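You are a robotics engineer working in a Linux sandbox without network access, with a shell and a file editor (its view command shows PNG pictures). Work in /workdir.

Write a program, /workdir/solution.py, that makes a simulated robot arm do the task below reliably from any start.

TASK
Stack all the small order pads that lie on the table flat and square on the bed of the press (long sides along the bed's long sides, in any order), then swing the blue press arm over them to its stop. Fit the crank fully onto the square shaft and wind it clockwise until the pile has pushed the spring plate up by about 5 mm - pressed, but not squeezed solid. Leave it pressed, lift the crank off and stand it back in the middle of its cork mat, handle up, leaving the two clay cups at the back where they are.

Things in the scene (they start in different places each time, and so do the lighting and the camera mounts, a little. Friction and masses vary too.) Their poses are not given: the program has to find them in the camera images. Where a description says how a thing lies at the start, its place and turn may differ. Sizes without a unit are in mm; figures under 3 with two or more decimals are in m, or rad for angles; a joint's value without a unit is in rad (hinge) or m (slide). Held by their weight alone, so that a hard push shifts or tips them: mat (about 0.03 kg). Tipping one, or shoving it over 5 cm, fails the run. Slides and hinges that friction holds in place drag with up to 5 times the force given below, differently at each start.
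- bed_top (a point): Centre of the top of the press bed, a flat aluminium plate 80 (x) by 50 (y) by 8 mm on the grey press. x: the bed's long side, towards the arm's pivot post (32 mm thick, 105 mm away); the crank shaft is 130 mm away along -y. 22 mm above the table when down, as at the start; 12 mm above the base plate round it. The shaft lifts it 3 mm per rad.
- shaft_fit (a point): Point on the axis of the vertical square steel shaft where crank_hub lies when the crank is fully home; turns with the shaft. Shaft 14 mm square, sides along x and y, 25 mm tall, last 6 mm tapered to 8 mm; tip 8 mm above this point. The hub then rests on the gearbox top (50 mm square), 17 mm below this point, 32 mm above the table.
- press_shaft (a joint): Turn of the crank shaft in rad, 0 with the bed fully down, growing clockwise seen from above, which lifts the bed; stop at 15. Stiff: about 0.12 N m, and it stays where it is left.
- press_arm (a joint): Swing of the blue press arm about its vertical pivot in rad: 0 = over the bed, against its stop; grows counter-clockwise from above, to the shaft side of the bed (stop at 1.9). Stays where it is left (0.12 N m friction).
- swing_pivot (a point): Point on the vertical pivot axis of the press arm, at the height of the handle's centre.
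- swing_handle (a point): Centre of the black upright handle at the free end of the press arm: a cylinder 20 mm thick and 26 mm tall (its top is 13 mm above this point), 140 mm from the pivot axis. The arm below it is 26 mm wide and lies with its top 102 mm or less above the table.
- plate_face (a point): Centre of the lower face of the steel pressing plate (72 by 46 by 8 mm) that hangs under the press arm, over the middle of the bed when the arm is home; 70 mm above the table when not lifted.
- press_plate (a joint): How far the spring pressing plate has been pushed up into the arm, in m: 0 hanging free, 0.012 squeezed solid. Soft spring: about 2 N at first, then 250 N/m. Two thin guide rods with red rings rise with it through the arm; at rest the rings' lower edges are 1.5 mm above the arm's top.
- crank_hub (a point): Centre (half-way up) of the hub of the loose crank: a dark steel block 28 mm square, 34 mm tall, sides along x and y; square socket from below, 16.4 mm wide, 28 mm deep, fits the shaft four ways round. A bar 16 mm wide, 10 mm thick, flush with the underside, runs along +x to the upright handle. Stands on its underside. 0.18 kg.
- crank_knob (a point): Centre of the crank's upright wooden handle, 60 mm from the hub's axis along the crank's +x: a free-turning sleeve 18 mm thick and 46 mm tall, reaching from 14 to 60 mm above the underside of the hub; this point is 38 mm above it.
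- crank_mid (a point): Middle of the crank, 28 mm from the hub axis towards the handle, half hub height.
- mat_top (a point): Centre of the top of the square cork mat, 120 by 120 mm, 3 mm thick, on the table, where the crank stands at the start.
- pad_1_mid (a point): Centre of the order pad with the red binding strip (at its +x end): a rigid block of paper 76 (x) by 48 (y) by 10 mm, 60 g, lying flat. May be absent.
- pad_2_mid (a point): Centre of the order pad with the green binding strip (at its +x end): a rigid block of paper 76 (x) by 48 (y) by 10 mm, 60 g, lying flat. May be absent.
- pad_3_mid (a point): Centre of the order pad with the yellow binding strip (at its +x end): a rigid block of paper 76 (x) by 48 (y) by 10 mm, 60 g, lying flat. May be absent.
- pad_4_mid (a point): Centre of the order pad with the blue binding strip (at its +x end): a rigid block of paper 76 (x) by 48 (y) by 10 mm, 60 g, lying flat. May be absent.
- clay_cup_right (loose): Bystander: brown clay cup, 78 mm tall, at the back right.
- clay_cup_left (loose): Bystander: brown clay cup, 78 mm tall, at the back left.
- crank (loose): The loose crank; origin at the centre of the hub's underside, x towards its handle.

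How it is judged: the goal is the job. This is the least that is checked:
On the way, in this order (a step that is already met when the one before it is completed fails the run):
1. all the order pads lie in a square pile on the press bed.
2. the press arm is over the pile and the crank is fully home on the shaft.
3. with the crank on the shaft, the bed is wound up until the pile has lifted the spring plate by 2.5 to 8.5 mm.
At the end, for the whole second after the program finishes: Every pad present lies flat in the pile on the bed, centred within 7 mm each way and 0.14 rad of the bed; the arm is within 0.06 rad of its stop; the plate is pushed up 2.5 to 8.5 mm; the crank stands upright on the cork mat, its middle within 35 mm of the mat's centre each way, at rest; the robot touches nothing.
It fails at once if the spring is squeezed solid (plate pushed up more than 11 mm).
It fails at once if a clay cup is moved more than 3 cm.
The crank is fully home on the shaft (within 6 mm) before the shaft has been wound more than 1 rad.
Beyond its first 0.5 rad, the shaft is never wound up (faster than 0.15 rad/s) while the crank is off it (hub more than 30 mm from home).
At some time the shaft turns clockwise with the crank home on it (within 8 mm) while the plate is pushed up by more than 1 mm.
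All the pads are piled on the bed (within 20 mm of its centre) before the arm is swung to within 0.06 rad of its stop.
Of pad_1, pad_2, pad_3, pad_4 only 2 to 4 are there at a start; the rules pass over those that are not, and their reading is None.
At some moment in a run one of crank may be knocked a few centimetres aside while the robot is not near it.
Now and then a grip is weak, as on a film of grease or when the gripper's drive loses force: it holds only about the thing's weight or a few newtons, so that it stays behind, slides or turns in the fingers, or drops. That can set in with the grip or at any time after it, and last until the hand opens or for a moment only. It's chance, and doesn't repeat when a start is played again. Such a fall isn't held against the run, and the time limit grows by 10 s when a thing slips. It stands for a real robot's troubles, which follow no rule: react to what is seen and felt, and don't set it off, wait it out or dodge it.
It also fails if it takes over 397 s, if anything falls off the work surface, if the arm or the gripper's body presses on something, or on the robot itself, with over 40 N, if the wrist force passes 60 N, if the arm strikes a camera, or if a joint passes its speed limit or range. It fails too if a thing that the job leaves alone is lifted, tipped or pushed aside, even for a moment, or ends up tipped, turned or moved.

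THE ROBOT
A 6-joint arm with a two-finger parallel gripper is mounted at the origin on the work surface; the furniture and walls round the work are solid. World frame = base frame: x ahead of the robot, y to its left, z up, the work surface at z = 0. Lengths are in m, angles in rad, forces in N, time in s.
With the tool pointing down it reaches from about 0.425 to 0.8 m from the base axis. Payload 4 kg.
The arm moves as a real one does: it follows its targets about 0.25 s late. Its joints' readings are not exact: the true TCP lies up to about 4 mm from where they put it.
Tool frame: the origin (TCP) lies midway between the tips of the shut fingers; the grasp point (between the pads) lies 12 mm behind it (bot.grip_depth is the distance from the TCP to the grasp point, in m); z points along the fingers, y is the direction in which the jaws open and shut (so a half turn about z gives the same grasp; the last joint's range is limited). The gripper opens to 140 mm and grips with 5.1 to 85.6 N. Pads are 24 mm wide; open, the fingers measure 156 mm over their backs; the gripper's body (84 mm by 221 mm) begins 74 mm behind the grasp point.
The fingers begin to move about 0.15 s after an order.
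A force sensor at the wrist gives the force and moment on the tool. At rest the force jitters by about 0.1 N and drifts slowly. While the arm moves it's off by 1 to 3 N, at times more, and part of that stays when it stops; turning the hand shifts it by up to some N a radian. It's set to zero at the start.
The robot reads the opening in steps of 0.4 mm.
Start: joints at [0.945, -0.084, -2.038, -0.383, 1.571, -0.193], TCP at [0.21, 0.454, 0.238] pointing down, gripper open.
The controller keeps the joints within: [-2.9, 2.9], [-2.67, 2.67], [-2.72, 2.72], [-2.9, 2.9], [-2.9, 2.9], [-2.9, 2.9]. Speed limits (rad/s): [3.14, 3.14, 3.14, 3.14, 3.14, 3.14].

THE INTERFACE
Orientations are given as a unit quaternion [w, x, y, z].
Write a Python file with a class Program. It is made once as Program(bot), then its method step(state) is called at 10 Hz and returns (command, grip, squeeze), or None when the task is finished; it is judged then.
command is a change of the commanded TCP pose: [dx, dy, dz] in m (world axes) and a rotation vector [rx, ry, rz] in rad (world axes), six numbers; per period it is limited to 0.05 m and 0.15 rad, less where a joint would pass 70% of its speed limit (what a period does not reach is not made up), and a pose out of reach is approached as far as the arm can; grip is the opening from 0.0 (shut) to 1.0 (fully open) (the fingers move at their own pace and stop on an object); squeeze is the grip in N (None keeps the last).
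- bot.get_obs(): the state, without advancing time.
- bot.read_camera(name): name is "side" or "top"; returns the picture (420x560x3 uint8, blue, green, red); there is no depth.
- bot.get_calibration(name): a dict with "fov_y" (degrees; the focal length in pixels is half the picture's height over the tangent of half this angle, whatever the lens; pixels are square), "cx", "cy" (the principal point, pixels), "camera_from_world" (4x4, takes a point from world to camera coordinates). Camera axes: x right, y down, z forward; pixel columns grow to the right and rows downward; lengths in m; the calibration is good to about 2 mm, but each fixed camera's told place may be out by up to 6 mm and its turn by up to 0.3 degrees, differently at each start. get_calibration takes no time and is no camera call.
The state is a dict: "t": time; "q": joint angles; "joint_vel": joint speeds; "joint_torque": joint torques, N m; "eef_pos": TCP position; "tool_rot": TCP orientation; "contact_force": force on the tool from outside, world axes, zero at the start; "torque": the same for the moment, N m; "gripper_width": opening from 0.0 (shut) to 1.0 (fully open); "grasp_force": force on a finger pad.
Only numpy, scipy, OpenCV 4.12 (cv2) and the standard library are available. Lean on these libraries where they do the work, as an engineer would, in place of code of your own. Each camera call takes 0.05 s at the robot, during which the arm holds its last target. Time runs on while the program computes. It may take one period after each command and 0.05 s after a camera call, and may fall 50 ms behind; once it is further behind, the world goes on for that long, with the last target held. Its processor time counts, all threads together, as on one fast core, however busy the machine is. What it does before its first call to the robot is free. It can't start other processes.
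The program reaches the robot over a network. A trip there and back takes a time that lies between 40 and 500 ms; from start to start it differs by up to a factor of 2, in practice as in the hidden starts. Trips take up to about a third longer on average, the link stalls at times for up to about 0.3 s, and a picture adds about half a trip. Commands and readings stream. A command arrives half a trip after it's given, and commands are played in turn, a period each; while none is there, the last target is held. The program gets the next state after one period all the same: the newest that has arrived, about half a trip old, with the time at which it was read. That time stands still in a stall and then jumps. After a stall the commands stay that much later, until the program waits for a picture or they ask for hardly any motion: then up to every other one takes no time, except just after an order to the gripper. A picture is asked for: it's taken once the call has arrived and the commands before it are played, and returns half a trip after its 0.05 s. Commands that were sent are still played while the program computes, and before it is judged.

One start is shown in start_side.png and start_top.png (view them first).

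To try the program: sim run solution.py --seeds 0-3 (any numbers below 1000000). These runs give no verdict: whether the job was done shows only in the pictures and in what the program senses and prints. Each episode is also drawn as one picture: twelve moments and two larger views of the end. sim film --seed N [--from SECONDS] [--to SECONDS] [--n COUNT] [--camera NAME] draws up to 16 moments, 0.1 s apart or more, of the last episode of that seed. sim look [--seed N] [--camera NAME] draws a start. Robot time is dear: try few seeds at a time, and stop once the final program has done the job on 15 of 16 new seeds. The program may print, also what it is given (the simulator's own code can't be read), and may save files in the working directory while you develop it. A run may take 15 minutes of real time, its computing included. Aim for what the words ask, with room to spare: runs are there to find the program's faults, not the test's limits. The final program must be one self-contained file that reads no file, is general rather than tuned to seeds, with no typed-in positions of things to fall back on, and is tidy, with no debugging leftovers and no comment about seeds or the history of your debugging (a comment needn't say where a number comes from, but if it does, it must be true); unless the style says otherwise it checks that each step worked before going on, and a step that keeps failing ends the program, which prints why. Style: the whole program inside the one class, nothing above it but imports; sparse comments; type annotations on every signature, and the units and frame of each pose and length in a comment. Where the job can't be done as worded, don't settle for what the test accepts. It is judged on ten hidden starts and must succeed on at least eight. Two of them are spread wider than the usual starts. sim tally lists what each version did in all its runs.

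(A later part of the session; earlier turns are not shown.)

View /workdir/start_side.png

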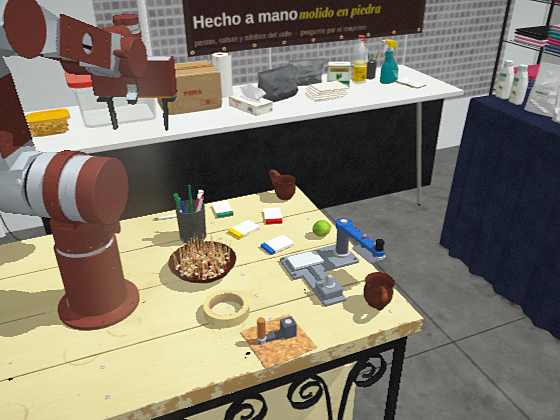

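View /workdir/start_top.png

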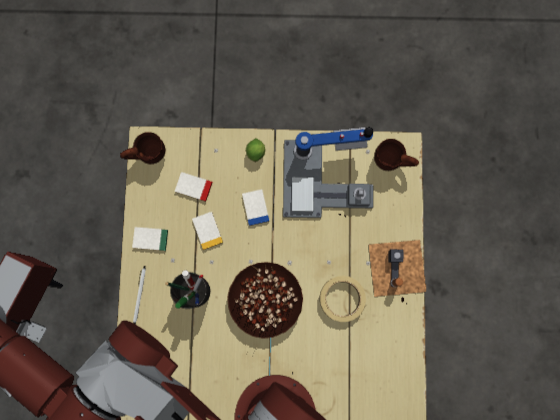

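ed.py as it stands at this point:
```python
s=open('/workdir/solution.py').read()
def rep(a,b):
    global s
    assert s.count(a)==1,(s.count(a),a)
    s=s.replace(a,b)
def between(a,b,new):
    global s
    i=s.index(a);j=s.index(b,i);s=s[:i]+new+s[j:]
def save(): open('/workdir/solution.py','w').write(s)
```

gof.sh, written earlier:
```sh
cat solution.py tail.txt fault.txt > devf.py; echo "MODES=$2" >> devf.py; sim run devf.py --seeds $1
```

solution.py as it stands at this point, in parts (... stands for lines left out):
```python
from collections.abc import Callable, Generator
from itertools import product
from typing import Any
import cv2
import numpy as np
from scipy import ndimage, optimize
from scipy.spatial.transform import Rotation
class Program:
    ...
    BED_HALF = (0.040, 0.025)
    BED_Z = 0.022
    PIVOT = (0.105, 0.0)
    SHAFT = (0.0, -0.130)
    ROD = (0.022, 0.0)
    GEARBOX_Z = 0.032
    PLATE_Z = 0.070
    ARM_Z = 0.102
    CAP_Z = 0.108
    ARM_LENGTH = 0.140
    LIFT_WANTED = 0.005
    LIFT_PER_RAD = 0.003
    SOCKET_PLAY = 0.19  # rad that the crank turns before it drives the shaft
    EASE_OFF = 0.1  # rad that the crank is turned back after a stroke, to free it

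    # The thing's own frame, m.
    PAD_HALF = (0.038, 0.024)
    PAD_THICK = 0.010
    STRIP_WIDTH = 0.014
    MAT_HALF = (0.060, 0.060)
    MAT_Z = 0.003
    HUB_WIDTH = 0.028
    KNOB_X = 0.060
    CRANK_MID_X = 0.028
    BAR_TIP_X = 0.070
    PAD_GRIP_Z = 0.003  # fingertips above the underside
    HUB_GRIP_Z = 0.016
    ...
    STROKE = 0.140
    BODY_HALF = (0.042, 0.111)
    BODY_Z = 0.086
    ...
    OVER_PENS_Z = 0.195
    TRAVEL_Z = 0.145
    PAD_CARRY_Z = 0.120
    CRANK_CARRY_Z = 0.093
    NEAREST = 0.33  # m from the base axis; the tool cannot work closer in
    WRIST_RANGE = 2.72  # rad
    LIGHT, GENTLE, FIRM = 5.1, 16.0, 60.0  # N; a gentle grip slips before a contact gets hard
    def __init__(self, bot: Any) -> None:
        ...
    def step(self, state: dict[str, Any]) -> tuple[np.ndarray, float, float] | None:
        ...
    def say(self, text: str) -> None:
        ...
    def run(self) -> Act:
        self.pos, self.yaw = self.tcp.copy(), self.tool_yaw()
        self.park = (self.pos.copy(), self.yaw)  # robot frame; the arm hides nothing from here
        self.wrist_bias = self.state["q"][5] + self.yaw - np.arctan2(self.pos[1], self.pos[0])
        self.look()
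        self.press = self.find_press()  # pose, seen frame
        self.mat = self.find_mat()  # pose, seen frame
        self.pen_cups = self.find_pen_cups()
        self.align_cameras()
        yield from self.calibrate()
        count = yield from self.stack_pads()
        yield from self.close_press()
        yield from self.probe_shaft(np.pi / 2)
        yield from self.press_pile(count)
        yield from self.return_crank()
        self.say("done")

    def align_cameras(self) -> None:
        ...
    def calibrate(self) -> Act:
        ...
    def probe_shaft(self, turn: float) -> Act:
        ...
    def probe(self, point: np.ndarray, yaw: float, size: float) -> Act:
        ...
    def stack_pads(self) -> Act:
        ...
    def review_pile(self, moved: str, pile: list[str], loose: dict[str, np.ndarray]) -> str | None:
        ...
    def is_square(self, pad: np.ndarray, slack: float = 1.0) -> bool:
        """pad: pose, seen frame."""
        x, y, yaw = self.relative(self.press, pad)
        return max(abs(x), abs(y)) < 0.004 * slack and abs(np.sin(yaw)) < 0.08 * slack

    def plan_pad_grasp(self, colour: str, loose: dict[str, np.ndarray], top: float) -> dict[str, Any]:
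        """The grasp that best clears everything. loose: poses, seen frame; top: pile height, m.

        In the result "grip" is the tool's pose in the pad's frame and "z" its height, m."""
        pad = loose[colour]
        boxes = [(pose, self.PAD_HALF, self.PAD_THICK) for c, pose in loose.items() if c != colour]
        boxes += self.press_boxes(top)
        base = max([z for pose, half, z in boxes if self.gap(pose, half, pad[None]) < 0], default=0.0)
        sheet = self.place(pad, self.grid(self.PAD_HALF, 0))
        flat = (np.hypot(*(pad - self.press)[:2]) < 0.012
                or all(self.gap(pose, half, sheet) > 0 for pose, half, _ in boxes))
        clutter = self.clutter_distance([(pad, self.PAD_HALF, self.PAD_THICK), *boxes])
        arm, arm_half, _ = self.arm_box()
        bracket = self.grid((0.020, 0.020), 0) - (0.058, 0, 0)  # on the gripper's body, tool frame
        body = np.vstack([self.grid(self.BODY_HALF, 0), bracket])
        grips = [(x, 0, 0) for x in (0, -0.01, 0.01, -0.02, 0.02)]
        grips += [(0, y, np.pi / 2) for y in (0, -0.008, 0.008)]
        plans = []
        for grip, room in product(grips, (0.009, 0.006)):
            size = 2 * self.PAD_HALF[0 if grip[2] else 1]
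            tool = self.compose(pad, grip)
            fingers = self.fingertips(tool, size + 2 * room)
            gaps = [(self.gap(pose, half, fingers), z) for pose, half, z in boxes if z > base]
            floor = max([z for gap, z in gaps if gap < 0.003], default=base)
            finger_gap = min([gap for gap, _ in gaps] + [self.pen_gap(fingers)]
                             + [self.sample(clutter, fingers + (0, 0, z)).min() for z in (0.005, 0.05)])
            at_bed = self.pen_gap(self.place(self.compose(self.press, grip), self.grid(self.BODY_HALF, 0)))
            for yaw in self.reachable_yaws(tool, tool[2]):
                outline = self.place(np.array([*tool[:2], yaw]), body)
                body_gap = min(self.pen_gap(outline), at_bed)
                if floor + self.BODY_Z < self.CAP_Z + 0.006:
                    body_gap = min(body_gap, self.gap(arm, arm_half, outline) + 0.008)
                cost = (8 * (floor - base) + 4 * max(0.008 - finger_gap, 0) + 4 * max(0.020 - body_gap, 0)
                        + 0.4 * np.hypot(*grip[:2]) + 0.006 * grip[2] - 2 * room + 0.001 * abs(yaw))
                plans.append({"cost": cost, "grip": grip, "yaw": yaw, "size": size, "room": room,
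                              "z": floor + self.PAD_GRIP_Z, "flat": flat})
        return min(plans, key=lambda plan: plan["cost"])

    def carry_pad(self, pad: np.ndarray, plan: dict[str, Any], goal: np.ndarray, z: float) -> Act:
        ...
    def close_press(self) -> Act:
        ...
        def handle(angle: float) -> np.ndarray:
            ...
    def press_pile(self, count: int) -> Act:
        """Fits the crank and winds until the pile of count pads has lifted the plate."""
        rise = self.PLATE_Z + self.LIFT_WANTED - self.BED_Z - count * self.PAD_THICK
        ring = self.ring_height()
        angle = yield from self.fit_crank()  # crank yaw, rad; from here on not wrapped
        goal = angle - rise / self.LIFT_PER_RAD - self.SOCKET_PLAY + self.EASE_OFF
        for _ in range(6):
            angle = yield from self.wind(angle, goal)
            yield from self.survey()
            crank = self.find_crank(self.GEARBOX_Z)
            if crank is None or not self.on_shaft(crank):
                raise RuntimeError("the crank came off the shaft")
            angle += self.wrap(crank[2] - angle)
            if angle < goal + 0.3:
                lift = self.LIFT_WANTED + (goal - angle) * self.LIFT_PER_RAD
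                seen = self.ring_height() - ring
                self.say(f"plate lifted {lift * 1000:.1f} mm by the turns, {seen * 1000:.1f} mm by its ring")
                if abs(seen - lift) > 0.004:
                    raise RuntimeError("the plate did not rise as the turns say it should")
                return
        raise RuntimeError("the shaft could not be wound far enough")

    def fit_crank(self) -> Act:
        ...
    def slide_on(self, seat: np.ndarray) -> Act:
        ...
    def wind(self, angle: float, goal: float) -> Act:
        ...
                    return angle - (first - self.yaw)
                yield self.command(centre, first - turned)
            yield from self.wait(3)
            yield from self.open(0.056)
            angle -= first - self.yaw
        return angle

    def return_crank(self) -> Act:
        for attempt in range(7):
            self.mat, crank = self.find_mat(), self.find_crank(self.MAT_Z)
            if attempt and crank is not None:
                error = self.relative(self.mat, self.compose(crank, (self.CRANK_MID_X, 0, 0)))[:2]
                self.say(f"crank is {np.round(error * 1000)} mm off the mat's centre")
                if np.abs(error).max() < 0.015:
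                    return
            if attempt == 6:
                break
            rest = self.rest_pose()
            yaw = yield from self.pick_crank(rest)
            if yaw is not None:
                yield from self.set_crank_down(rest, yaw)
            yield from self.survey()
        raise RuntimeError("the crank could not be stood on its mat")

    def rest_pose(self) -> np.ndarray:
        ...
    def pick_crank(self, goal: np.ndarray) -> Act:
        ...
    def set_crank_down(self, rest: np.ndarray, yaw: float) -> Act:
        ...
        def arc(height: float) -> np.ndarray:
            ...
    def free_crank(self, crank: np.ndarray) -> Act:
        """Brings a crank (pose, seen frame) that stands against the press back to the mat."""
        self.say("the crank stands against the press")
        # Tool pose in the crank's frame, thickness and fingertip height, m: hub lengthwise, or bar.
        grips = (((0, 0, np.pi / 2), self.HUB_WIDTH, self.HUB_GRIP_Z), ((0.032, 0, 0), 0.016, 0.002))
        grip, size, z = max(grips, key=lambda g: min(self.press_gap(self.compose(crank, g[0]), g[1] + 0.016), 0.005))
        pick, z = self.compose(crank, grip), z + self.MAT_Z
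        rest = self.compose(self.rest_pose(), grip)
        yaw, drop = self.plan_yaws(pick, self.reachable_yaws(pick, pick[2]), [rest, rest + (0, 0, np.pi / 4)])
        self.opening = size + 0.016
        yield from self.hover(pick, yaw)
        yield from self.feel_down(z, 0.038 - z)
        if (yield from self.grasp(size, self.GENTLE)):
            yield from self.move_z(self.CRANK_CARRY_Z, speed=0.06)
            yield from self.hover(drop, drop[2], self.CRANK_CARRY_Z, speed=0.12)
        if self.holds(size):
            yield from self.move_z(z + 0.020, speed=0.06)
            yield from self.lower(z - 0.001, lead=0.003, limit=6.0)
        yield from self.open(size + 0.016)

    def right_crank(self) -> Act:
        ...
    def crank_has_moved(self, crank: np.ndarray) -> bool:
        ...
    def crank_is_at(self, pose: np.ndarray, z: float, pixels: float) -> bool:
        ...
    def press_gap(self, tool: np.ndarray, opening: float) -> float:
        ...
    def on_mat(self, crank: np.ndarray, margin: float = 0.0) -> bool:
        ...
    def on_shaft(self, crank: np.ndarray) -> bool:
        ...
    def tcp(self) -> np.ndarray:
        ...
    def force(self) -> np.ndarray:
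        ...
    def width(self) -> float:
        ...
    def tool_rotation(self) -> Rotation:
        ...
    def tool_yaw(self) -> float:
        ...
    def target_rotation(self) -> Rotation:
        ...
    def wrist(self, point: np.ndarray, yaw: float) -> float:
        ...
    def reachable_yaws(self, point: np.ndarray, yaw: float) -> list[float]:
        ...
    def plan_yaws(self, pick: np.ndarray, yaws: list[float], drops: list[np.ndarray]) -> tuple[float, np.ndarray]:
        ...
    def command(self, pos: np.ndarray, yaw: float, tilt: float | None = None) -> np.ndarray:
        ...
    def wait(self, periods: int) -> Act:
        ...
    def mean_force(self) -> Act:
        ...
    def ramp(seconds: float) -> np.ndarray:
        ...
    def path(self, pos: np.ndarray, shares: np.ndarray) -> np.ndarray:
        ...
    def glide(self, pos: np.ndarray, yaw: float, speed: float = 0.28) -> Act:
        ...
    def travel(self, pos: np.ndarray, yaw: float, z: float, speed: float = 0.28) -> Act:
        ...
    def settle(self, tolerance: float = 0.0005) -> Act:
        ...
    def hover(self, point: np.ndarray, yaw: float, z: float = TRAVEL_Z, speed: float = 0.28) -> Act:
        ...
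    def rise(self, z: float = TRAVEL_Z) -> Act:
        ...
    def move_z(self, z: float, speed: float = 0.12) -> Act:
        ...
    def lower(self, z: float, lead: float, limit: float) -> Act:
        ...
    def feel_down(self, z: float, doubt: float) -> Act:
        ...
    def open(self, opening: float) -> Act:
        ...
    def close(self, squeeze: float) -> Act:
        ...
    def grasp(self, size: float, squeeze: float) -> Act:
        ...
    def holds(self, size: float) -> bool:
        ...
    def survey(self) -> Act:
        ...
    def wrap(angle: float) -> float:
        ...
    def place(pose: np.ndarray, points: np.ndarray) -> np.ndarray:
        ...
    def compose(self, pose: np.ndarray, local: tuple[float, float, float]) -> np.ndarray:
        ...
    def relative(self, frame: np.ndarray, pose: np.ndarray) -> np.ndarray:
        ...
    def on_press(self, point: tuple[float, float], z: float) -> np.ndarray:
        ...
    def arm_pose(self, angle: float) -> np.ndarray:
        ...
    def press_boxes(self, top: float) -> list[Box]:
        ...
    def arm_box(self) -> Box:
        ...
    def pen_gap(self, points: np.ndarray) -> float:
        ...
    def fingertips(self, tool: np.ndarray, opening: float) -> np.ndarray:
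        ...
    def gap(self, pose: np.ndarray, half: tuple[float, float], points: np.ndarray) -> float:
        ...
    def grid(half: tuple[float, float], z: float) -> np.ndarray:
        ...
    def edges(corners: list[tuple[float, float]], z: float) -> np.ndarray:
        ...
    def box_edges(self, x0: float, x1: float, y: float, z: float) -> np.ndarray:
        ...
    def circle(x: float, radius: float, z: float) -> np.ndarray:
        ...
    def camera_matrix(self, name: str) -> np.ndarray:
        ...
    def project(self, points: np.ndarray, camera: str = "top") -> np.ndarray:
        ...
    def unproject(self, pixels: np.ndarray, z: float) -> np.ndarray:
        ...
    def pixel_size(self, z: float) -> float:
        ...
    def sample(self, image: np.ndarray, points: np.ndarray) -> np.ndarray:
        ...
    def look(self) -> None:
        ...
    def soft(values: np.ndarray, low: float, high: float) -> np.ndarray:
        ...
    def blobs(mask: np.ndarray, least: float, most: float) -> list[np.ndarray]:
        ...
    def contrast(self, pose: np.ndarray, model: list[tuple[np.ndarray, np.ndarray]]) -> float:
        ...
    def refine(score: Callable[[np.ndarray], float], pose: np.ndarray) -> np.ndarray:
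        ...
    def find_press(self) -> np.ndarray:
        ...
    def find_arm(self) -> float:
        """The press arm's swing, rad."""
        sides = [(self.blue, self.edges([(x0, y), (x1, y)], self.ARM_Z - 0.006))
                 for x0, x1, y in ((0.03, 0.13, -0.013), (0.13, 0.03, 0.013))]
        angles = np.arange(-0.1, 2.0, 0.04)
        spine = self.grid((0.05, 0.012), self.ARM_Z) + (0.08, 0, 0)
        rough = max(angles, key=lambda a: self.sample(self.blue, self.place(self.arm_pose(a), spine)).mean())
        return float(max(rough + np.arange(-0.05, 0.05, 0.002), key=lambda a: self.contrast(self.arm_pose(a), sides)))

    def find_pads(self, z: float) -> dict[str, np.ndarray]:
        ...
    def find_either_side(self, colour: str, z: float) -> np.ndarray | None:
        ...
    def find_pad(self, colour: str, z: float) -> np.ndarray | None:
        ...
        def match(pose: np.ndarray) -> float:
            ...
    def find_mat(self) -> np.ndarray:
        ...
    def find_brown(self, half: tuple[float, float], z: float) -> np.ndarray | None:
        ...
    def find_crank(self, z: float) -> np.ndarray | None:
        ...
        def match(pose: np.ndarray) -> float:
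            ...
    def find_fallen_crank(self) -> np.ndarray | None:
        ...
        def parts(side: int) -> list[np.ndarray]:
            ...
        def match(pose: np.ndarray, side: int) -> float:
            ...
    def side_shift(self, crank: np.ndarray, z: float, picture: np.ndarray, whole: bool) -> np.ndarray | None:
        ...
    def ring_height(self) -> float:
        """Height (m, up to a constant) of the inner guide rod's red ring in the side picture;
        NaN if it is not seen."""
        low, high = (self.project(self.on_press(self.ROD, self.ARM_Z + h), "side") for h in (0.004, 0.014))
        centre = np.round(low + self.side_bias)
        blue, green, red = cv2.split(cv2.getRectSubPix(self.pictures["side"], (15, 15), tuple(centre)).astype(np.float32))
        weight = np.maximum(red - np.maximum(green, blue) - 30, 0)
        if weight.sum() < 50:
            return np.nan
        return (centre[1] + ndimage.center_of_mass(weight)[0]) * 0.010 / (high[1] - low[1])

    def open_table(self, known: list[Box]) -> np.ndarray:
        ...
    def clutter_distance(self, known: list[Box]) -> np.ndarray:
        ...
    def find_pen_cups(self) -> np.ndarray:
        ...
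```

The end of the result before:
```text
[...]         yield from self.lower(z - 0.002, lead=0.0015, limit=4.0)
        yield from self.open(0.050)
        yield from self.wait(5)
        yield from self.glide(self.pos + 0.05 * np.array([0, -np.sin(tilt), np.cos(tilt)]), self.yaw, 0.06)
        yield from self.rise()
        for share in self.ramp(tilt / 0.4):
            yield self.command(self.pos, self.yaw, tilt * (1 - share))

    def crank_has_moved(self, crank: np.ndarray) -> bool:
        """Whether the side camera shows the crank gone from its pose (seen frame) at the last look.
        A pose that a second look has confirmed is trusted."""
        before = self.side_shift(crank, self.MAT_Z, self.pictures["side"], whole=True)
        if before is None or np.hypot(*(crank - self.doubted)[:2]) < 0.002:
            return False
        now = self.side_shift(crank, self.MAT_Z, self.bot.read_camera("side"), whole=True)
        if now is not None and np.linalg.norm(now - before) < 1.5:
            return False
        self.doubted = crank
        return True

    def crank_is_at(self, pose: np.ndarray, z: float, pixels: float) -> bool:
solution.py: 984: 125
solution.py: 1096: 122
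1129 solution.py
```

```bash
cd /workdir; python3 - <<'E'
from ed import *
rep("[rest, rest + (0, 0, np.pi / 4)]","[rest]")
rep("the arm hides nothing from here","from here the work is in full view")
rep("if abs(seen - lift) > 0.004:","if abs(seen - lift) > 0.004:  # false if the ring is not seen")
rep('''        rough = max(angles, key=lambda a: self.sample(self.blue,''','''        rough = max(angles, key=lambda a: self.sample(self.blue,''')
rep('''        blue, green, red = cv2.split(cv2.getRectSubPix(self.pictures["side"], (15, 15), tuple(centre)).astype(np.float32))
''','''        patch = cv2.getRectSubPix(self.pictures["side"], (15, 15), tuple(centre))
        blue, green, red = cv2.split(patch.astype(np.float32))
''')
rep("        self.pen_cups = self.find_pen_cups()\n","        self.pen_cups = self.find_pen_cups()  # (x, y) each, seen frame, m\n")
rep('''        self.wrist_bias = self.state["q"][5] + self.yaw - np.arctan2(self.pos[1], self.pos[0])
''','''        self.wrist_bias = self.state["q"][5] + self.yaw - np.arctan2(self.pos[1], self.pos[0])  # rad
''')
rep('''        In the result "grip" is the tool's pose in the pad's frame and "z" its height, m."""''','''        In the result "grip" is the tool's pose in the pad's frame, "z" its height above the table,
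        "size" the pad's width between the jaws and "room" the gap at each jaw, all in m."""''')
rep('''    def return_crank(self) -> Act:
''','''    def return_crank(self) -> Act:
        """Lifts the crank off and stands it in the middle of the mat."""
''')
rep("    LIFT_WANTED = 0.005\n    LIFT_PER_RAD = 0.003\n","\n    LIFT_WANTED = 0.005  # m, of the spring plate\n    LIFT_PER_RAD = 0.003  # m, of the bed\n")
save()
E
sed -n '555,$p' solution.py; awk 'length>120{print FNR": "$0}' solution.py
```

```bash
cd /workdir; python3 - <<'E'
s=open('fault.txt').read()
s=s.replace("yield from super().hover(q,s.yaw+drop[2],z,speed)\n","yield from super().hover(q,s.yaw+drop[2],z,speed)\n            if 'low' in s._mode: yield from s.move_z(s._mode['low'],.04)\n").replace("yield from s.wait(3);s.opening=0","yield from s.wait(3);yield from s.rise(z);s.opening=0")
open('fault.txt','w').write(s)
E
time sh gof.sh 8,6 "{'0133':dict(crank={2:(-.046,-.14,0.)},low=.036),'0291':dict(crank={3:(0,-.13,0.)})}"
```

```text
        if before is None or np.hypot(*(crank - self.doubted)[:2]) < 0.002:
            return False
        now = self.side_shift(crank, self.MAT_Z, self.bot.read_camera("side"), whole=True)
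        if now is not None and np.linalg.norm(now - before) < 1.5:
            return False
        self.doubted = crank
        return True

    def crank_is_at(self, pose: np.ndarray, z: float, pixels: float) -> bool:
        """Whether a new side picture shows the handle of a crank at pose (seen frame), z m high."""
        shift = self.side_shift(pose, z, self.bot.read_camera("side"), whole=False)
        return shift is not None and np.linalg.norm(shift - self.side_bias) < pixels

    def press_gap(self, tool: np.ndarray, opening: float) -> float:
        """Distance (m) from the press to fingers opening m apart at pose tool (seen frame)."""
        fingers = self.fingertips(tool, opening)
        return min(self.gap(pose, half, fingers) for pose, half, _ in self.press_boxes(self.PLATE_Z))

    def on_mat(self, crank: np.ndarray, margin: float = 0.0) -> bool:
        """Whether the hub of a crank at this pose (seen frame) is margin m inside the mat."""
        return self.gap(self.mat, self.MAT_HALF, crank[None]) < -margin

    def on_shaft(self, crank: np.ndarray) -> bool:
        """crank: pose, seen frame."""
        return np.linalg.norm(self.relative(self.press, crank)[:2] - self.SHAFT) < 0.005

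    # ---------------------------------------------------------------- motion

    @property
    def tcp(self) -> np.ndarray:
        """Robot frame, m."""
        return np.asarray(self.state["eef_pos"])

    @property
    def force(self) -> np.ndarray:
        return np.asarray(self.state["contact_force"])

    @property
    def width(self) -> float:
        """Between the fingers, m."""
        return self.state["gripper_width"] * self.STROKE

    def tool_rotation(self) -> Rotation:
        return Rotation.from_quat(self.state["tool_rot"], scalar_first=True)

    def tool_yaw(self) -> float:
        jaws = self.tool_rotation().apply([0, 1, 0])
        return float(np.arctan2(jaws[0], -jaws[1]))

    def target_rotation(self) -> Rotation:
        return Rotation.from_euler("yxz", [-self.tilt, np.pi, self.yaw])

    def wrist(self, point: np.ndarray, yaw: float) -> float:
        """The last joint's angle (rad) with the tool over point (m, either world frame)."""
        return self.wrist_bias + np.arctan2(point[1], point[0]) - yaw

    def reachable_yaws(self, point: np.ndarray, yaw: float) -> list[float]:
        """Tool yaws (rad) that give the same grasp over point (m), nearest first."""
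        yaws = self.wrap(yaw) + np.pi * np.arange(-2, 3)
        return sorted((y for y in yaws if abs(self.wrist(point, y)) < self.WRIST_RANGE),
                      key=lambda y: abs(y - self.yaw))

    def plan_yaws(self, pick: np.ndarray, yaws: list[float], drops: list[np.ndarray]) -> tuple[float, np.ndarray]:
        """Of the tool yaws (rad) at pick and the poses drops (both seen frame), the yaw and the
        tool's pose at the drop that need the least turning."""
        options = []
        for first, drop, laps in product(yaws, drops, (0, -1, 1)):
            last = first + self.wrap(drop[2] - pick[2]) + 2 * np.pi * laps
            if abs(self.wrist(drop, last)) < self.WRIST_RANGE:
                options.append((2 * abs(last - first) + abs(first - self.yaw), first, [*drop[:2], last]))
        _, first, drop = min(options)
        return first, np.array(drop)

    def command(self, pos: np.ndarray, yaw: float, tilt: float | None = None) -> np.ndarray:
        """The command that takes the target to pos (robot frame, m), yaw and tilt (rad)."""
        shift, before = pos - self.pos, self.target_rotation()
        self.pos, self.yaw, self.tilt = np.array(pos), yaw, self.tilt if tilt is None else tilt
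        return np.r_[shift, (self.target_rotation() * before.inv()).as_rotvec()]

    def wait(self, periods: int) -> Act:
        for _ in range(periods):
            yield np.zeros(6)

    def mean_force(self) -> Act:
        readings = []
        for _ in range(3):
            yield np.zeros(6)
            readings.append(self.force)
        return np.mean(readings, axis=0)

    @staticmethod
    def ramp(seconds: float) -> np.ndarray:
        """A smooth rise to 1, one value a period."""
        u = np.linspace(0, 1, max(int(np.ceil(seconds * 10)), 3) + 1)[1:]
        return u * u * (3 - 2 * u)

    def path(self, pos: np.ndarray, shares: np.ndarray) -> np.ndarray:
        """Points on an arc round the base, shares of the way to pos (robot frame, m)."""
        start, end = (np.array([np.hypot(p[0], p[1]), np.arctan2(p[1], p[0]), p[2]]) for p in (self.pos, pos))
        radius, bearing, z = (start + np.outer(shares, end - start)).T
        return np.c_[radius * np.cos(bearing), radius * np.sin(bearing), z]

    def glide(self, pos: np.ndarray, yaw: float, speed: float = 0.28) -> Act:
        """To pos (robot frame, m) and yaw (rad) at a mean speed of at most speed, m/s."""
        length = np.linalg.norm(np.diff(self.path(pos, np.linspace(0, 1, 10)), axis=0), axis=1).sum()
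        shares = self.ramp(max(length / speed, abs(yaw - self.yaw) / 0.95, np.sqrt(length * 4)))
        for point, turn in zip(self.path(pos, shares), self.yaw + shares * (yaw - self.yaw)):
            yield self.command(point, turn)

    def travel(self, pos: np.ndarray, yaw: float, z: float, speed: float = 0.28) -> Act:
        """To pos (robot frame, m), at least z m above the table, and over the pens if they are near."""
        if self.pen_gap(self.path(pos, np.linspace(0, 1, 40)) - self.offset) < 0.050:
            z = self.OVER_PENS_Z
        yield from self.rise(z)
        if pos[2] < z + self.offset[2] - 0.001:
            yield from self.glide(np.r_[pos[:2], z + self.offset[2]], yaw, speed)
            yield from self.wait(3)
        yield from self.glide(pos, yaw, speed)

    def settle(self, tolerance: float = 0.0005) -> Act:
        """Waits until the arm is within tolerance (m) of its target; False if it stops short."""
        still, last = 0, self.state
        for _ in range(50):
            turn = abs(self.wrap(self.tool_yaw() - self.yaw))
            if max(np.linalg.norm(self.tcp - self.pos), 0.05 * turn) < tolerance:
                return True
            yield np.zeros(6)
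            if self.state["t"] > last["t"]:
                still = still + 1 if np.abs(self.state["q"] - last["q"]).max() < 3e-4 else 0
                last = self.state
            if still > 10:
                break
        return False

    def hover(self, point: np.ndarray, yaw: float, z: float = TRAVEL_Z, speed: float = 0.28) -> Act:
        """Goes to z m above the table over point (seen frame, m)."""
        goal = np.array([point[0], point[1], z]) + self.offset
        for _ in range(3):
            yield from self.travel(goal, yaw, z, speed)
            if (yield from self.settle(0.001)):
                return
            # The controller's target differs from the sum of the commands: take it from the arm.
            self.pos = self.tcp.copy()
            yield np.r_[0, 0, 0, (self.target_rotation() * self.tool_rotation().inv()).as_rotvec()]
        raise RuntimeError(f"{np.round(goal, 3)} is out of reach")

    def rise(self, z: float = TRAVEL_Z) -> Act:
        """Straight up to at least z m above the table."""
        if self.pos[2] < z + self.offset[2] - 0.001:
            yield from self.glide(np.r_[self.pos[:2], z + self.offset[2]], self.yaw, 0.18)

    def move_z(self, z: float, speed: float = 0.12) -> Act:
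        """Straight to z m above the table."""
        yield from self.glide(np.r_[self.pos[:2], z + self.offset[2]], self.yaw, speed)
        yield from self.settle()

    def lower(self, z: float, lead: float, limit: float) -> Act:
        """Creeps down to z m above the table, the target at most lead m ahead of the arm.
        Stops at a force over limit and returns it (robot axes), else None; stops too if the
        fingers lose what they hold."""
        z += self.offset[2]
        width = self.width
        zero = yield from self.mean_force()
        for _ in range(15 + int(14 * (self.tcp[2] - z) / lead)):
            touch = self.force - zero
            lost = self.opening == 0 and self.width < width - 0.004
            if lost or np.linalg.norm(touch) > limit:
                yield self.command(np.r_[self.pos[:2], self.tcp[2]], self.yaw)
                yield from self.wait(7)
                return None if lost else touch
            if self.tcp[2] < z + 0.0004:
                break
            target = min(self.pos[2], max(z, self.tcp[2] - lead, self.pos[2] - lead / 5))
            yield self.command(np.r_[self.pos[:2], target], self.yaw)
        return None

    def feel_down(self, z: float, doubt: float) -> Act:
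        """Lowers the open fingers to z m above the table, feeling the last doubt m of the way."""
        yield from self.move_z(z + doubt)
        if (yield from self.lower(z, lead=0.001, limit=3.0)) is not None:
            yield from self.move_z(self.tcp[2] - self.offset[2] + 0.001)

    def open(self, opening: float) -> Act:
        """opening: m."""
        self.opening = opening
        for _ in range(30):
            yield np.zeros(6)
            if abs(self.width - opening) < 0.002:
                return

    def close(self, squeeze: float) -> Act:
        self.opening, self.squeeze = 0.0, squeeze
        for _ in range(20):
            yield np.zeros(6)
            if self.state["grasp_force"] > 0.5 * squeeze or self.width < 0.002:
                break
        yield from self.wait(2)

    def grasp(self, size: float, squeeze: float) -> Act:
        """Closes on a thing size m thick; lets go again and returns False if the grip is wrong."""
        opening = max(self.opening, size + 0.012)
        yield from self.close(squeeze)
        if self.holds(size) and self.state["grasp_force"] > 0.4 * squeeze:
            return True
        yield from self.open(opening)
        return False

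    def holds(self, size: float) -> bool:
        """size: m."""
        return abs(self.width - size) < 0.004

    def survey(self) -> Act:
        """Gets out of the cameras' way and looks."""
        yield from self.travel(*self.park, self.TRAVEL_Z)
        yield from self.settle(0.02)
        self.look()

    # ---------------------------------------------------------------- geometry

    @staticmethod
    def wrap(angle: float) -> float:
        return (angle + np.pi) % (2 * np.pi) - np.pi

    @staticmethod
    def place(pose: np.ndarray, points: np.ndarray) -> np.ndarray:
        """Points (m) from the frame of pose to the frame pose is given in."""
        c, s = np.cos(pose[2]), np.sin(pose[2])
        return points @ np.array([[c, s, 0], [-s, c, 0], [0, 0, 1]]) + (pose[0], pose[1], 0)

    def compose(self, pose: np.ndarray, local: tuple[float, float, float]) -> np.ndarray:
        """The pose local, given in the frame of pose, in the frame pose is given in."""
        return self.place(pose, np.array(local, float)) + (0, 0, pose[2])

    def relative(self, frame: np.ndarray, pose: np.ndarray) -> np.ndarray:
        """pose in the frame of the pose frame."""
        return self.place(np.array([0, 0, -frame[2]]), pose - frame)

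    def on_press(self, point: tuple[float, float], z: float) -> np.ndarray:
        """A press frame point in the seen frame, m."""
        return self.place(self.press, np.array([*point, z]))

    def arm_pose(self, angle: float) -> np.ndarray:
        """Seen frame: origin on the pivot, x along the press arm."""
        return self.compose(self.press, (*self.PIVOT, np.pi + angle))

    def press_boxes(self, top: float) -> list[Box]:
        """Base, leg, bed with a pile top m high, gearbox with shaft, and post."""
        parts = (((0.039, 0), (0.091, 0.045), 0.010), ((0, -0.1), (0.028, 0.064), 0.016),
                 ((0, 0), self.BED_HALF, top), (self.SHAFT, (0.025, 0.025), 0.057),
                 (self.PIVOT, (0.020, 0.020), self.CAP_Z))  # centre, half sizes, height; press frame, m
        return [(self.compose(self.press, (*centre, 0)), half, z) for centre, half, z in parts]

    def arm_box(self) -> Box:
        """The press arm as the last look shows it."""
        return self.compose(self.arm_pose(self.find_arm()), (0.065, 0, 0)), (0.085, 0.020), self.CAP_Z

    def pen_gap(self, points: np.ndarray) -> float:
        """Least distance (m) from points (seen frame) to the pens, which lean out of their cup."""
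        return min((np.linalg.norm(points[:, :2] - cup, axis=1).min() - 0.068 for cup in self.pen_cups), default=1.0)

    def fingertips(self, tool: np.ndarray, opening: float) -> np.ndarray:
        """Points (m) under the fingers, opening m apart, in the frame the pose tool is given in."""
        finger = self.grid((0.012, 0.004), 0) + (0, opening / 2 + 0.004, 0)
        return self.place(tool, np.vstack([finger, -finger]))

    def gap(self, pose: np.ndarray, half: tuple[float, float], points: np.ndarray) -> float:
        """Least distance (m, negative inside) from a rectangle at pose to points in the same frame."""
        return float((np.abs(self.relative(pose, points)[:, :2]) - half).max(axis=1).min())

    @staticmethod
    def grid(half: tuple[float, float], z: float) -> np.ndarray:
        """Points (m) that fill a rectangle round the origin at height z."""
        x, y = (np.linspace(-h, h, int(h / 0.002) + 2) for h in half)
        return np.array(np.meshgrid(x, y, z)).reshape(3, -1).T

    @staticmethod
    def edges(corners: list[tuple[float, float]], z: float) -> np.ndarray:
        """Pairs of points (m) just left and right of a line of corners at height z."""
        pairs = []
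        for a, b in zip(np.array(corners[:-1]), np.array(corners[1:])):
            length = np.linalg.norm(b - a)
            left = np.array([a[1] - b[1], b[0] - a[0]]) * 0.0015 / length
            count = int(length / 0.003) + 1
            for point in a + np.outer((np.arange(count) + 0.5) / count, b - a):
                pairs.append([[*(point + left), z], [*(point - left), z]])
        return np.array(pairs)

    def box_edges(self, x0: float, x1: float, y: float, z: float) -> np.ndarray:
        """Pairs of points (m) inside and outside the rectangle x0..x1, -y..y."""
        return self.edges([(x0, -y), (x1, -y), (x1, y), (x0, y), (x0, -y)], z)

    @staticmethod
    def circle(x: float, radius: float, z: float) -> np.ndarray:
        """Points (m) round (x, 0, z)."""
        a = np.linspace(0, 2 * np.pi, 16, endpoint=False)
        return np.c_[x + radius * np.cos(a), radius * np.sin(a), np.full(16, z)]

    # ---------------------------------------------------------------- vision

    def camera_matrix(self, name: str) -> np.ndarray:
        """3x4, from world (m) to pixels."""
        cal = self.bot.get_calibration(name)
        focal = 210 / np.tan(np.radians(cal["fov_y"]) / 2)
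< truncated lines 304-348 >
...elf.table, cv2.convexHull(cv2.findNonZero(boards)), 1)

    @staticmethod
    def soft(values: np.ndarray, low: float, high: float) -> np.ndarray:
        return np.clip((values - low) / (high - low), 0, 1)

    @staticmethod
    def blobs(mask: np.ndarray, least: float, most: float) -> list[np.ndarray]:
        """Pixel lists of the blobs with an area in a range, largest first."""
        count, labels, stats, _ = cv2.connectedComponentsWithStats(mask.astype(np.uint8))
        found = [np.argwhere(labels == i)[:, ::-1] for i in range(1, count) if least <= stats[i, 4] <= most]
        return sorted(found, key=len, reverse=True)

    def contrast(self, pose: np.ndarray, model: list[tuple[np.ndarray, np.ndarray]]) -> float:
        """Mean step across a model's edges at pose (seen frame); model: (map, point pairs)."""
        steps = [self.sample(image, self.place(pose, pairs)) @ (1, -1) for image, pairs in model]
        return float(np.concatenate(steps).mean())

    @staticmethod
    def refine(score: Callable[[np.ndarray], float], pose: np.ndarray) -> np.ndarray:
        """The pose near pose with the highest score."""
        for size in (1.0, 0.4):
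            simplex = pose + size * np.vstack([np.zeros(3), np.diag([0.002, 0.002, 0.04])])
            pose = optimize.minimize(lambda p: -score(p), pose, method="Nelder-Mead", options={
                "initial_simplex": simplex, "xatol": 2e-4, "fatol": 1e-3, "maxfev": 120}).x
        return pose

    def find_press(self) -> np.ndarray:
        """Pose, seen frame."""
        arms = self.blobs(self.blue > 0.5, 400, 3000)
        if not arms:
            raise RuntimeError("the press arm is not seen")
        arm = np.zeros(self.warm.shape, bool)
        arm[arms[0][:, 1], arms[0][:, 0]] = True
        depth = ndimage.distance_transform_edt(ndimage.binary_fill_holes(arm))
        pivot = self.unproject(np.argwhere(depth > depth.max() - 1).mean(axis=0)[::-1], self.ARM_Z)
        outline = [(0.110, 0.045), (-0.052, 0.045), (-0.052, -0.045), (-0.028, -0.045), (-0.028, -0.164),
                   (0.028, -0.164), (0.028, -0.045), (0.070, -0.045)]
        bed = self.box_edges(-self.BED_HALF[0], *self.BED_HALF, self.BED_Z)
        model = [(self.grey, self.edges(outline, 0.005)), (2 * self.soft(self.light, -0.6, 0.2), bed)]
        starts = [self.compose(np.array([*pivot, yaw]), (-self.PIVOT[0], 0, 0))
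                  for yaw in np.arange(-np.pi, np.pi, 0.015)]
        pose = self.refine(lambda p: self.contrast(p, model), max(starts, key=lambda p: self.contrast(p, model)))
        if self.contrast(pose, model) < 0.3:
            raise RuntimeError("the press is not seen")
        return pose

    def find_arm(self) -> float:
        """The press arm's swing, rad."""
        sides = [(self.blue, self.edges([(x0, y), (x1, y)], self.ARM_Z - 0.006))
                 for x0, x1, y in ((0.03, 0.13, -0.013), (0.13, 0.03, 0.013))]
        angles = np.arange(-0.1, 2.0, 0.04)
        spine = self.grid((0.05, 0.012), self.ARM_Z) + (0.08, 0, 0)
        rough = max(angles, key=lambda a: self.sample(self.blue, self.place(self.arm_pose(a), spine)).mean())
        return float(max(rough + np.arange(-0.05, 0.05, 0.002), key=lambda a: self.contrast(self.arm_pose(a), sides)))

    def find_pads(self, z: float) -> dict[str, np.ndarray]:
        """Poses (seen frame) of the pads in view, their tops taken as z m high."""
        poses = {colour: self.find_pad(colour, z) for colour in self.colours}
        return {colour: pose for colour, pose in poses.items() if pose is not None}

    def find_either_side(self, colour: str, z: float) -> np.ndarray | None:
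        """As find_pad, for a pad that may have fallen over onto its face."""
        pose = self.find_pad(colour, z)
        return self.find_brown(self.PAD_HALF, z) if pose is None else pose

    def find_pad(self, colour: str, z: float) -> np.ndarray | None:
        """Pose (seen frame) of a pad whose top is z m high."""
        (length, width), strength = self.PAD_HALF, self.colours[colour]
        z -= self.PAD_THICK / 2
        seam = length - self.STRIP_WIDTH
        sheet = self.grid((0.027, 0.020), z) - (0.007, 0, 0)
        band_edges, sheet_edges = self.box_edges(seam, length, width, z), self.box_edges(-length, seam, width, z)
        paper = self.grey * (self.soft(self.light, -1.25, -1.0) + self.soft(self.light, -0.3, 0.0)) / 2

        def match(pose: np.ndarray) -> float:
            """1 for a lit sheet, about 0.5 for one in shade."""
            return float(np.percentile(self.sample(paper, self.place(pose, sheet)), 20))

        found = []
        for blob in [b for level in (0.2, 0.35, 0.55) for b in self.blobs(self.table & (strength > level), 50, 260)]:
            points = self.unproject(blob, z)
            axis = np.linalg.eigh(np.cov(points.T))[1][:, 0]
            start = max((np.r_[points.mean(axis=0) - way * (length + seam) / 2, np.arctan2(way[1], way[0])]
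                         for way in (axis, -axis)), key=match)
            in_reach = np.hypot(*start[:2]) > self.NEAREST and self.sample(self.table, self.place(start, sheet)).mean() > 0.7
            if not in_reach or match(start) < 0.25:
                continue
            core = np.percentile(strength[blob[:, 1], blob[:, 0]], 70)
            model = [(self.soft(strength, 0.15 * core, 0.85 * core), band_edges), (0.5 * paper, sheet_edges)]
            pose = self.refine(lambda p: self.contrast(p, model), start)
            if (fit := self.contrast(pose, model[:1])) > 0.35:
                found.append((fit * match(pose), pose))
        return max(found, key=lambda item: item[0])[1] if found else None

    def find_mat(self) -> np.ndarray:
        """Pose, seen frame."""
        pose = self.find_brown(self.MAT_HALF, self.MAT_Z)
        if pose is None:
            raise RuntimeError("the cork mat is not seen")
        return pose

    def find_brown(self, half: tuple[float, float], z: float) -> np.ndarray | None:
        """Pose (seen frame) of a cork or cardboard rectangle with half sizes half, z m high."""
        area = 4 * half[0] * half[1] / self.pixel_size(z) ** 2
        outline = self.box_edges(-half[0], *half, z)
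        not_clay = self.soft(-self.ruddy, -0.65, -0.5) * self.soft(self.light, -1.6, -1.3)
        found = []
        for tint in (0.22, 0.15, 0.09):
            brown = self.soft(self.ruddy, 0.35 * tint, tint) * self.soft(self.warm, 0.0, 0.7 * tint) * not_clay
            mask = cv2.morphologyEx(cv2.blur(brown, (3, 3)), cv2.MORPH_OPEN, np.ones((5, 5))) > 0.5
            for blob in self.blobs(mask, 0.4 * area, 1.6 * area):
                centre, sides, degrees = cv2.minAreaRect(self.unproject(blob, z).astype(np.float32))
                start = np.array([*centre, np.radians(degrees + 90 * (sides[1] > sides[0]))])
                pose = self.refine(lambda p: self.contrast(p, [(brown, outline)]), start)
                if np.hypot(*pose[:2]) > self.NEAREST and (fit := self.contrast(pose, [(brown, outline)])) > 0.3:
                    found.append((fit, pose))
        return max(found, key=lambda item: item[0])[1] if found else None

    def find_crank(self, z: float) -> np.ndarray | None:
        """Pose (seen frame) of the upright crank, its underside taken as z m high."""
        shine = self.soft(self.light - cv2.morphologyEx(self.light, cv2.MORPH_OPEN, np.ones((9, 9))), 0.1, 0.65)
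        hub, disc = self.circle(0, 0.011, z + 0.034), self.circle(0, 0.003, z + 0.034)
        bar = self.grid((0.008, 0.004), z + 0.010) + (0.032, 0, 0)
        knob = self.circle(self.KNOB_X, 0.004, z + 0.060)
        sides = [(self.steel, self.edges([(x0, y), (x1, y)], z + 0.005))
                 for x0, x1, y in ((0.02, 0.046, -0.008), (0.046, 0.02, 0.008))]

        def match(pose: np.ndarray) -> float:
            parts = ((self.steel, hub), (shine, disc), (self.steel, bar), (self.handle, knob))
            return float(np.prod([self.sample(image, self.place(pose, pts)).mean() for image, pts in parts]))

        spots = cv2.GaussianBlur(shine * self.grey, (0, 0), 1.5) * cv2.blur(self.steel, (13, 13))
        starts = []
        for row, column in np.argwhere((spots > 0.15) & (spots == ndimage.maximum_filter(spots, 9))):
            x, y = self.unproject((column, row), z + 0.034)
            if min(np.hypot(x - near[0], y - near[1]) for near in (self.mat, self.press)) < 0.22:
                starts += [np.array([x, y, yaw]) for yaw in np.arange(-np.pi, np.pi, 0.08)]
        if not starts or match(best := max(starts, key=match)) < 0.15:
            return None
        rim = np.stack([self.circle(0, r, z + 0.034) for r in (0.005, 0.008)], axis=1)
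        return self.refine(lambda p: self.contrast(p, [(3 * self.light, rim), *sides]), best)

    def find_fallen_crank(self) -> np.ndarray | None:
        """Pose (seen frame) of a crank on its side: origin on the hub's underside, x out of it."""
        def parts(side: int) -> list[np.ndarray]:
            """Outlines (m) of hub, bar and handle, the bar along y on that side."""
            boxes = ((-0.034, 0.0, 0.014, 0.0, 0.017), (-0.010, 0.0, 0.018, 0.032, 0.014),
                     (-0.060, -0.014, 0.009, self.KNOB_X, 0.012))
            return [self.box_edges(x0, x1, half, z) + (0, side * y, 0) for x0, x1, half, y, z in boxes]

        def match(pose: np.ndarray, side: int) -> float:
            inner = [0.6 * part[:, 0] + 0.4 * part[:, 0].mean(axis=0) for part in outlines[side]]
            return float(np.prod([self.sample(image, self.place(pose, points)).mean()
                                  for image, points in zip((self.steel, self.steel, wood), inner)]))

        outlines = {side: parts(side) for side in (-1, 1)}
        wood = self.soft(self.ruddy, 0.2, 0.45) * self.soft(self.warm, 0.1, 0.4)
        hubs = cv2.morphologyEx(self.table & (self.steel > 0.6), cv2.MORPH_OPEN, np.ones((8, 8)))
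        starts = []
        for blob in self.blobs(hubs, 80, 500):
            x, y = self.unproject(blob.mean(axis=0), 0.017)
            if np.hypot(x - self.mat[0], y - self.mat[1]) < 0.25:
                starts += [(self.compose(np.array([x, y, yaw]), (0.017, 0, 0)), side)
                           for yaw in np.arange(-np.pi, np.pi, 0.08) for side in outlines]
        if not starts or match(*(best := max(starts, key=lambda start: match(*start)))) < 0.3:
            return None
        pose, side = best
        model = list(zip((self.steel, self.steel, wood), outlines[side]))
        return self.refine(lambda p: self.contrast(p, model) + match(p, side), pose)

    def side_shift(self, crank: np.ndarray, z: float, picture: np.ndarray, whole: bool) -> np.ndarray | None:
        """Pixels from where a side picture should show the whole crank, or its handle, to where
        it does. crank: pose, seen frame; z: height of its underside, m."""
        zoom, reach = 4, 12
        parts = [(np.vstack([self.circle(self.KNOB_X, 0.009, z + h) for h in (0.014, 0.060)]), 1.0)]
        if whole:
            for half, x, height in (((0.014, 0.014), 0.0, 0.034), ((0.028, 0.008), 0.040, 0.010)):
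                parts.insert(0, (np.vstack([self.grid(half, z + h) for h in (0, height)]) + (x, 0, 0), -1.0))
        outlines = [self.project(self.place(crank, points), "side") for points, _ in parts]
        corner = np.floor(np.vstack(outlines).min(axis=0)) - 3
        size = (np.ceil(np.vstack(outlines).max(axis=0)) + 4 - corner).astype(int)
        template = np.zeros(size[::-1] * zoom, np.float32)
        for outline, (_, value) in zip(outlines, parts):
            pixels = np.round((outline - corner + 0.5) * zoom - 0.5).astype(np.int32)
            cv2.fillConvexPoly(template, cv2.convexHull(pixels), value)
        patch = cv2.getRectSubPix(picture, tuple(size + 2 * reach), tuple(corner + (size - 1) / 2))
        blue, _, red = cv2.split(np.log(patch.astype(np.float32) + 15))
        warmth = cv2.resize(np.clip(red - blue, -0.1, 1.3), None, fx=zoom, fy=zoom)
        _, score, _, where = cv2.minMaxLoc(cv2.matchTemplate(warmth, template, cv2.TM_CCOEFF_NORMED))
        return np.array(where) / zoom - reach if score > 0.45 else None

    def ring_height(self) -> float:
        """Height (m, up to a constant) of the inner guide rod's red ring in the side picture;
        NaN if it is not seen."""
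        low, high = (self.project(self.on_press(self.ROD, self.ARM_Z + h), "side") for h in (0.004, 0.014))
        centre = np.round(low + self.side_bias)
        patch = cv2.getRectSubPix(self.pictures["side"], (15, 15), tuple(centre))
        blue, green, red = cv2.split(patch.astype(np.float32))
        weight = np.maximum(red - np.maximum(green, blue) - 30, 0)
        if weight.sum() < 50:
            return np.nan
        return (centre[1] + ndimage.center_of_mass(weight)[0]) * 0.010 / (high[1] - low[1])

    def open_table(self, known: list[Box]) -> np.ndarray:
        """Top camera mask of the table less the known boxes."""
        mask = cv2.erode(self.table, np.ones((7, 7)))
        for pose, half, z in known:
            points = np.vstack([self.grid((half[0] + 0.005, half[1] + 0.005), h) for h in (0, z)])
            pixels = np.round(self.project(self.place(pose, points))).astype(np.int32)
            cv2.fillConvexPoly(mask, cv2.convexHull(pixels), 0)
        return mask

    def clutter_distance(self, known: list[Box]) -> np.ndarray:
        """Top camera map of the distance (m) to whatever is neither table, shadow nor a known box."""
        tint = np.hypot(self.warm, self.ruddy)
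        odd = (tint > 0.28) | ((self.light < -0.55) & (tint > 0.14)) | ((self.light < -0.7) & (self.ruddy > 0.06))
        clutter = cv2.morphologyEx(self.open_table(known) & odd, cv2.MORPH_OPEN, np.ones((4, 4)))
        return cv2.distanceTransform(1 - clutter, cv2.DIST_L2, 5) * self.pixel_size(0.05)

    def find_pen_cups(self) -> np.ndarray:
        """Centres (x, y; seen frame, m) of discs that are dark, busy all over and not clay brown."""
        known = [(pose, self.PAD_HALF, self.PAD_THICK) for pose in self.find_pads(self.PAD_THICK).values()]
        known += [*self.press_boxes(self.BED_Z), self.arm_box()]
        size = 2 * round(0.040 / self.pixel_size(0.08)) + 1
        disc = cv2.getStructuringElement(cv2.MORPH_ELLIPSE, (size, size)).astype(np.float32)
        busy = self.soft(cv2.morphologyEx(self.light, cv2.MORPH_GRADIENT, np.ones((5, 5))), 0.0, 0.4)
        dark, ruddy, inside = (cv2.filter2D(m.astype(np.float32), -1, disc / disc.sum()) for m in (
            busy * self.soft(-self.light, 0.2, 1.3), self.ruddy, self.open_table(known)))
        score = dark * (ruddy < 0.05) * (inside > 0.85)
        peaks = np.argwhere((score > max(0.75 * score.max(), 0.2)) & (score == ndimage.maximum_filter(score, 15)))
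        return np.array([self.unproject(peak[::-1], 0.08) for peak in peaks]).reshape(-1, 2)
987:             in_reach = np.hypot(*start[:2]) > self.NEAREST and self.sample(self.table, self.place(start, sheet)).mean() > 0.7
```

```text
seed 8: ran (269.58 s, 2.31 s of it while the program computed)
  peaks (forces smoothed over 0.04 s; joint_speed as a share of its limit): {'wrist_N': 19.97, 'joint_speed': 0.57}
  printed:
    log 0133
    [ 30.5 s] camera to robot offset [-0.6  2.1 -2.1] mm
    [ 48.5 s] yellow pad is (-1.9, 0.8) mm, 0.00 rad off the bed
    [ 69.3 s] red pad is (2.3, 1.5) mm, 0.03 rad off the bed
    [ 69.3 s] press arm at 1.502 rad
    [ 85.0 s] press arm at 0.002 rad
    [108.2 s] the crank has slipped in the fingers
    DROPPED
    [119.9 s] the crank slipped out
    [124.1 s] the crank stands against the press
    [195.4 s] crank is home on the shaft
    [237.3 s] plate lifted 4.8 mm by the turns, 4.7 mm by its ring
    [266.7 s] crank is [2. 2.] mm off the mat's centre
    [266.7 s] done
seed 6: ran (220.21 s, 1.68 s of it while the program computed)
  peaks (forces smoothed over 0.04 s; joint_speed as a share of its limit): {'wrist_N': 19.64, 'joint_speed': 0.49}
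  printed:
    log 0291
    [ 29.6 s] camera to robot offset [-3.1  2.2 -2.3] mm
    [ 47.2 s] yellow pad is (-0.2, 0.7) mm, 0.02 rad off the bed
    [ 65.6 s] red pad is (1.2, -0.3) mm, 0.01 rad off the bed
    [ 65.6 s] press arm at 1.540 rad
    [ 81.2 s] press arm at -0.004 rad
    [116.0 s] crank is home on the shaft
    [156.2 s] plate lifted 4.7 mm by the turns, 4.4 mm by its ring
    DROPPED
    [173.8 s] the crank slipped out
    [179.1 s] crank is [  79. -224.] mm off the mat's centre
    [179.1 s] the crank stands against the press
    [217.8 s] crank is [-1.  1.] mm off the mat's centre
    [217.8 s] done
seed 6 drawn, picture: /workdir/pics/film_41_6.png
seed 8 drawn, picture: /workdir/pics/film_41_8.png
2 run

real	9m26.061s
user	0m0.057s
sys	0m0.019s
```

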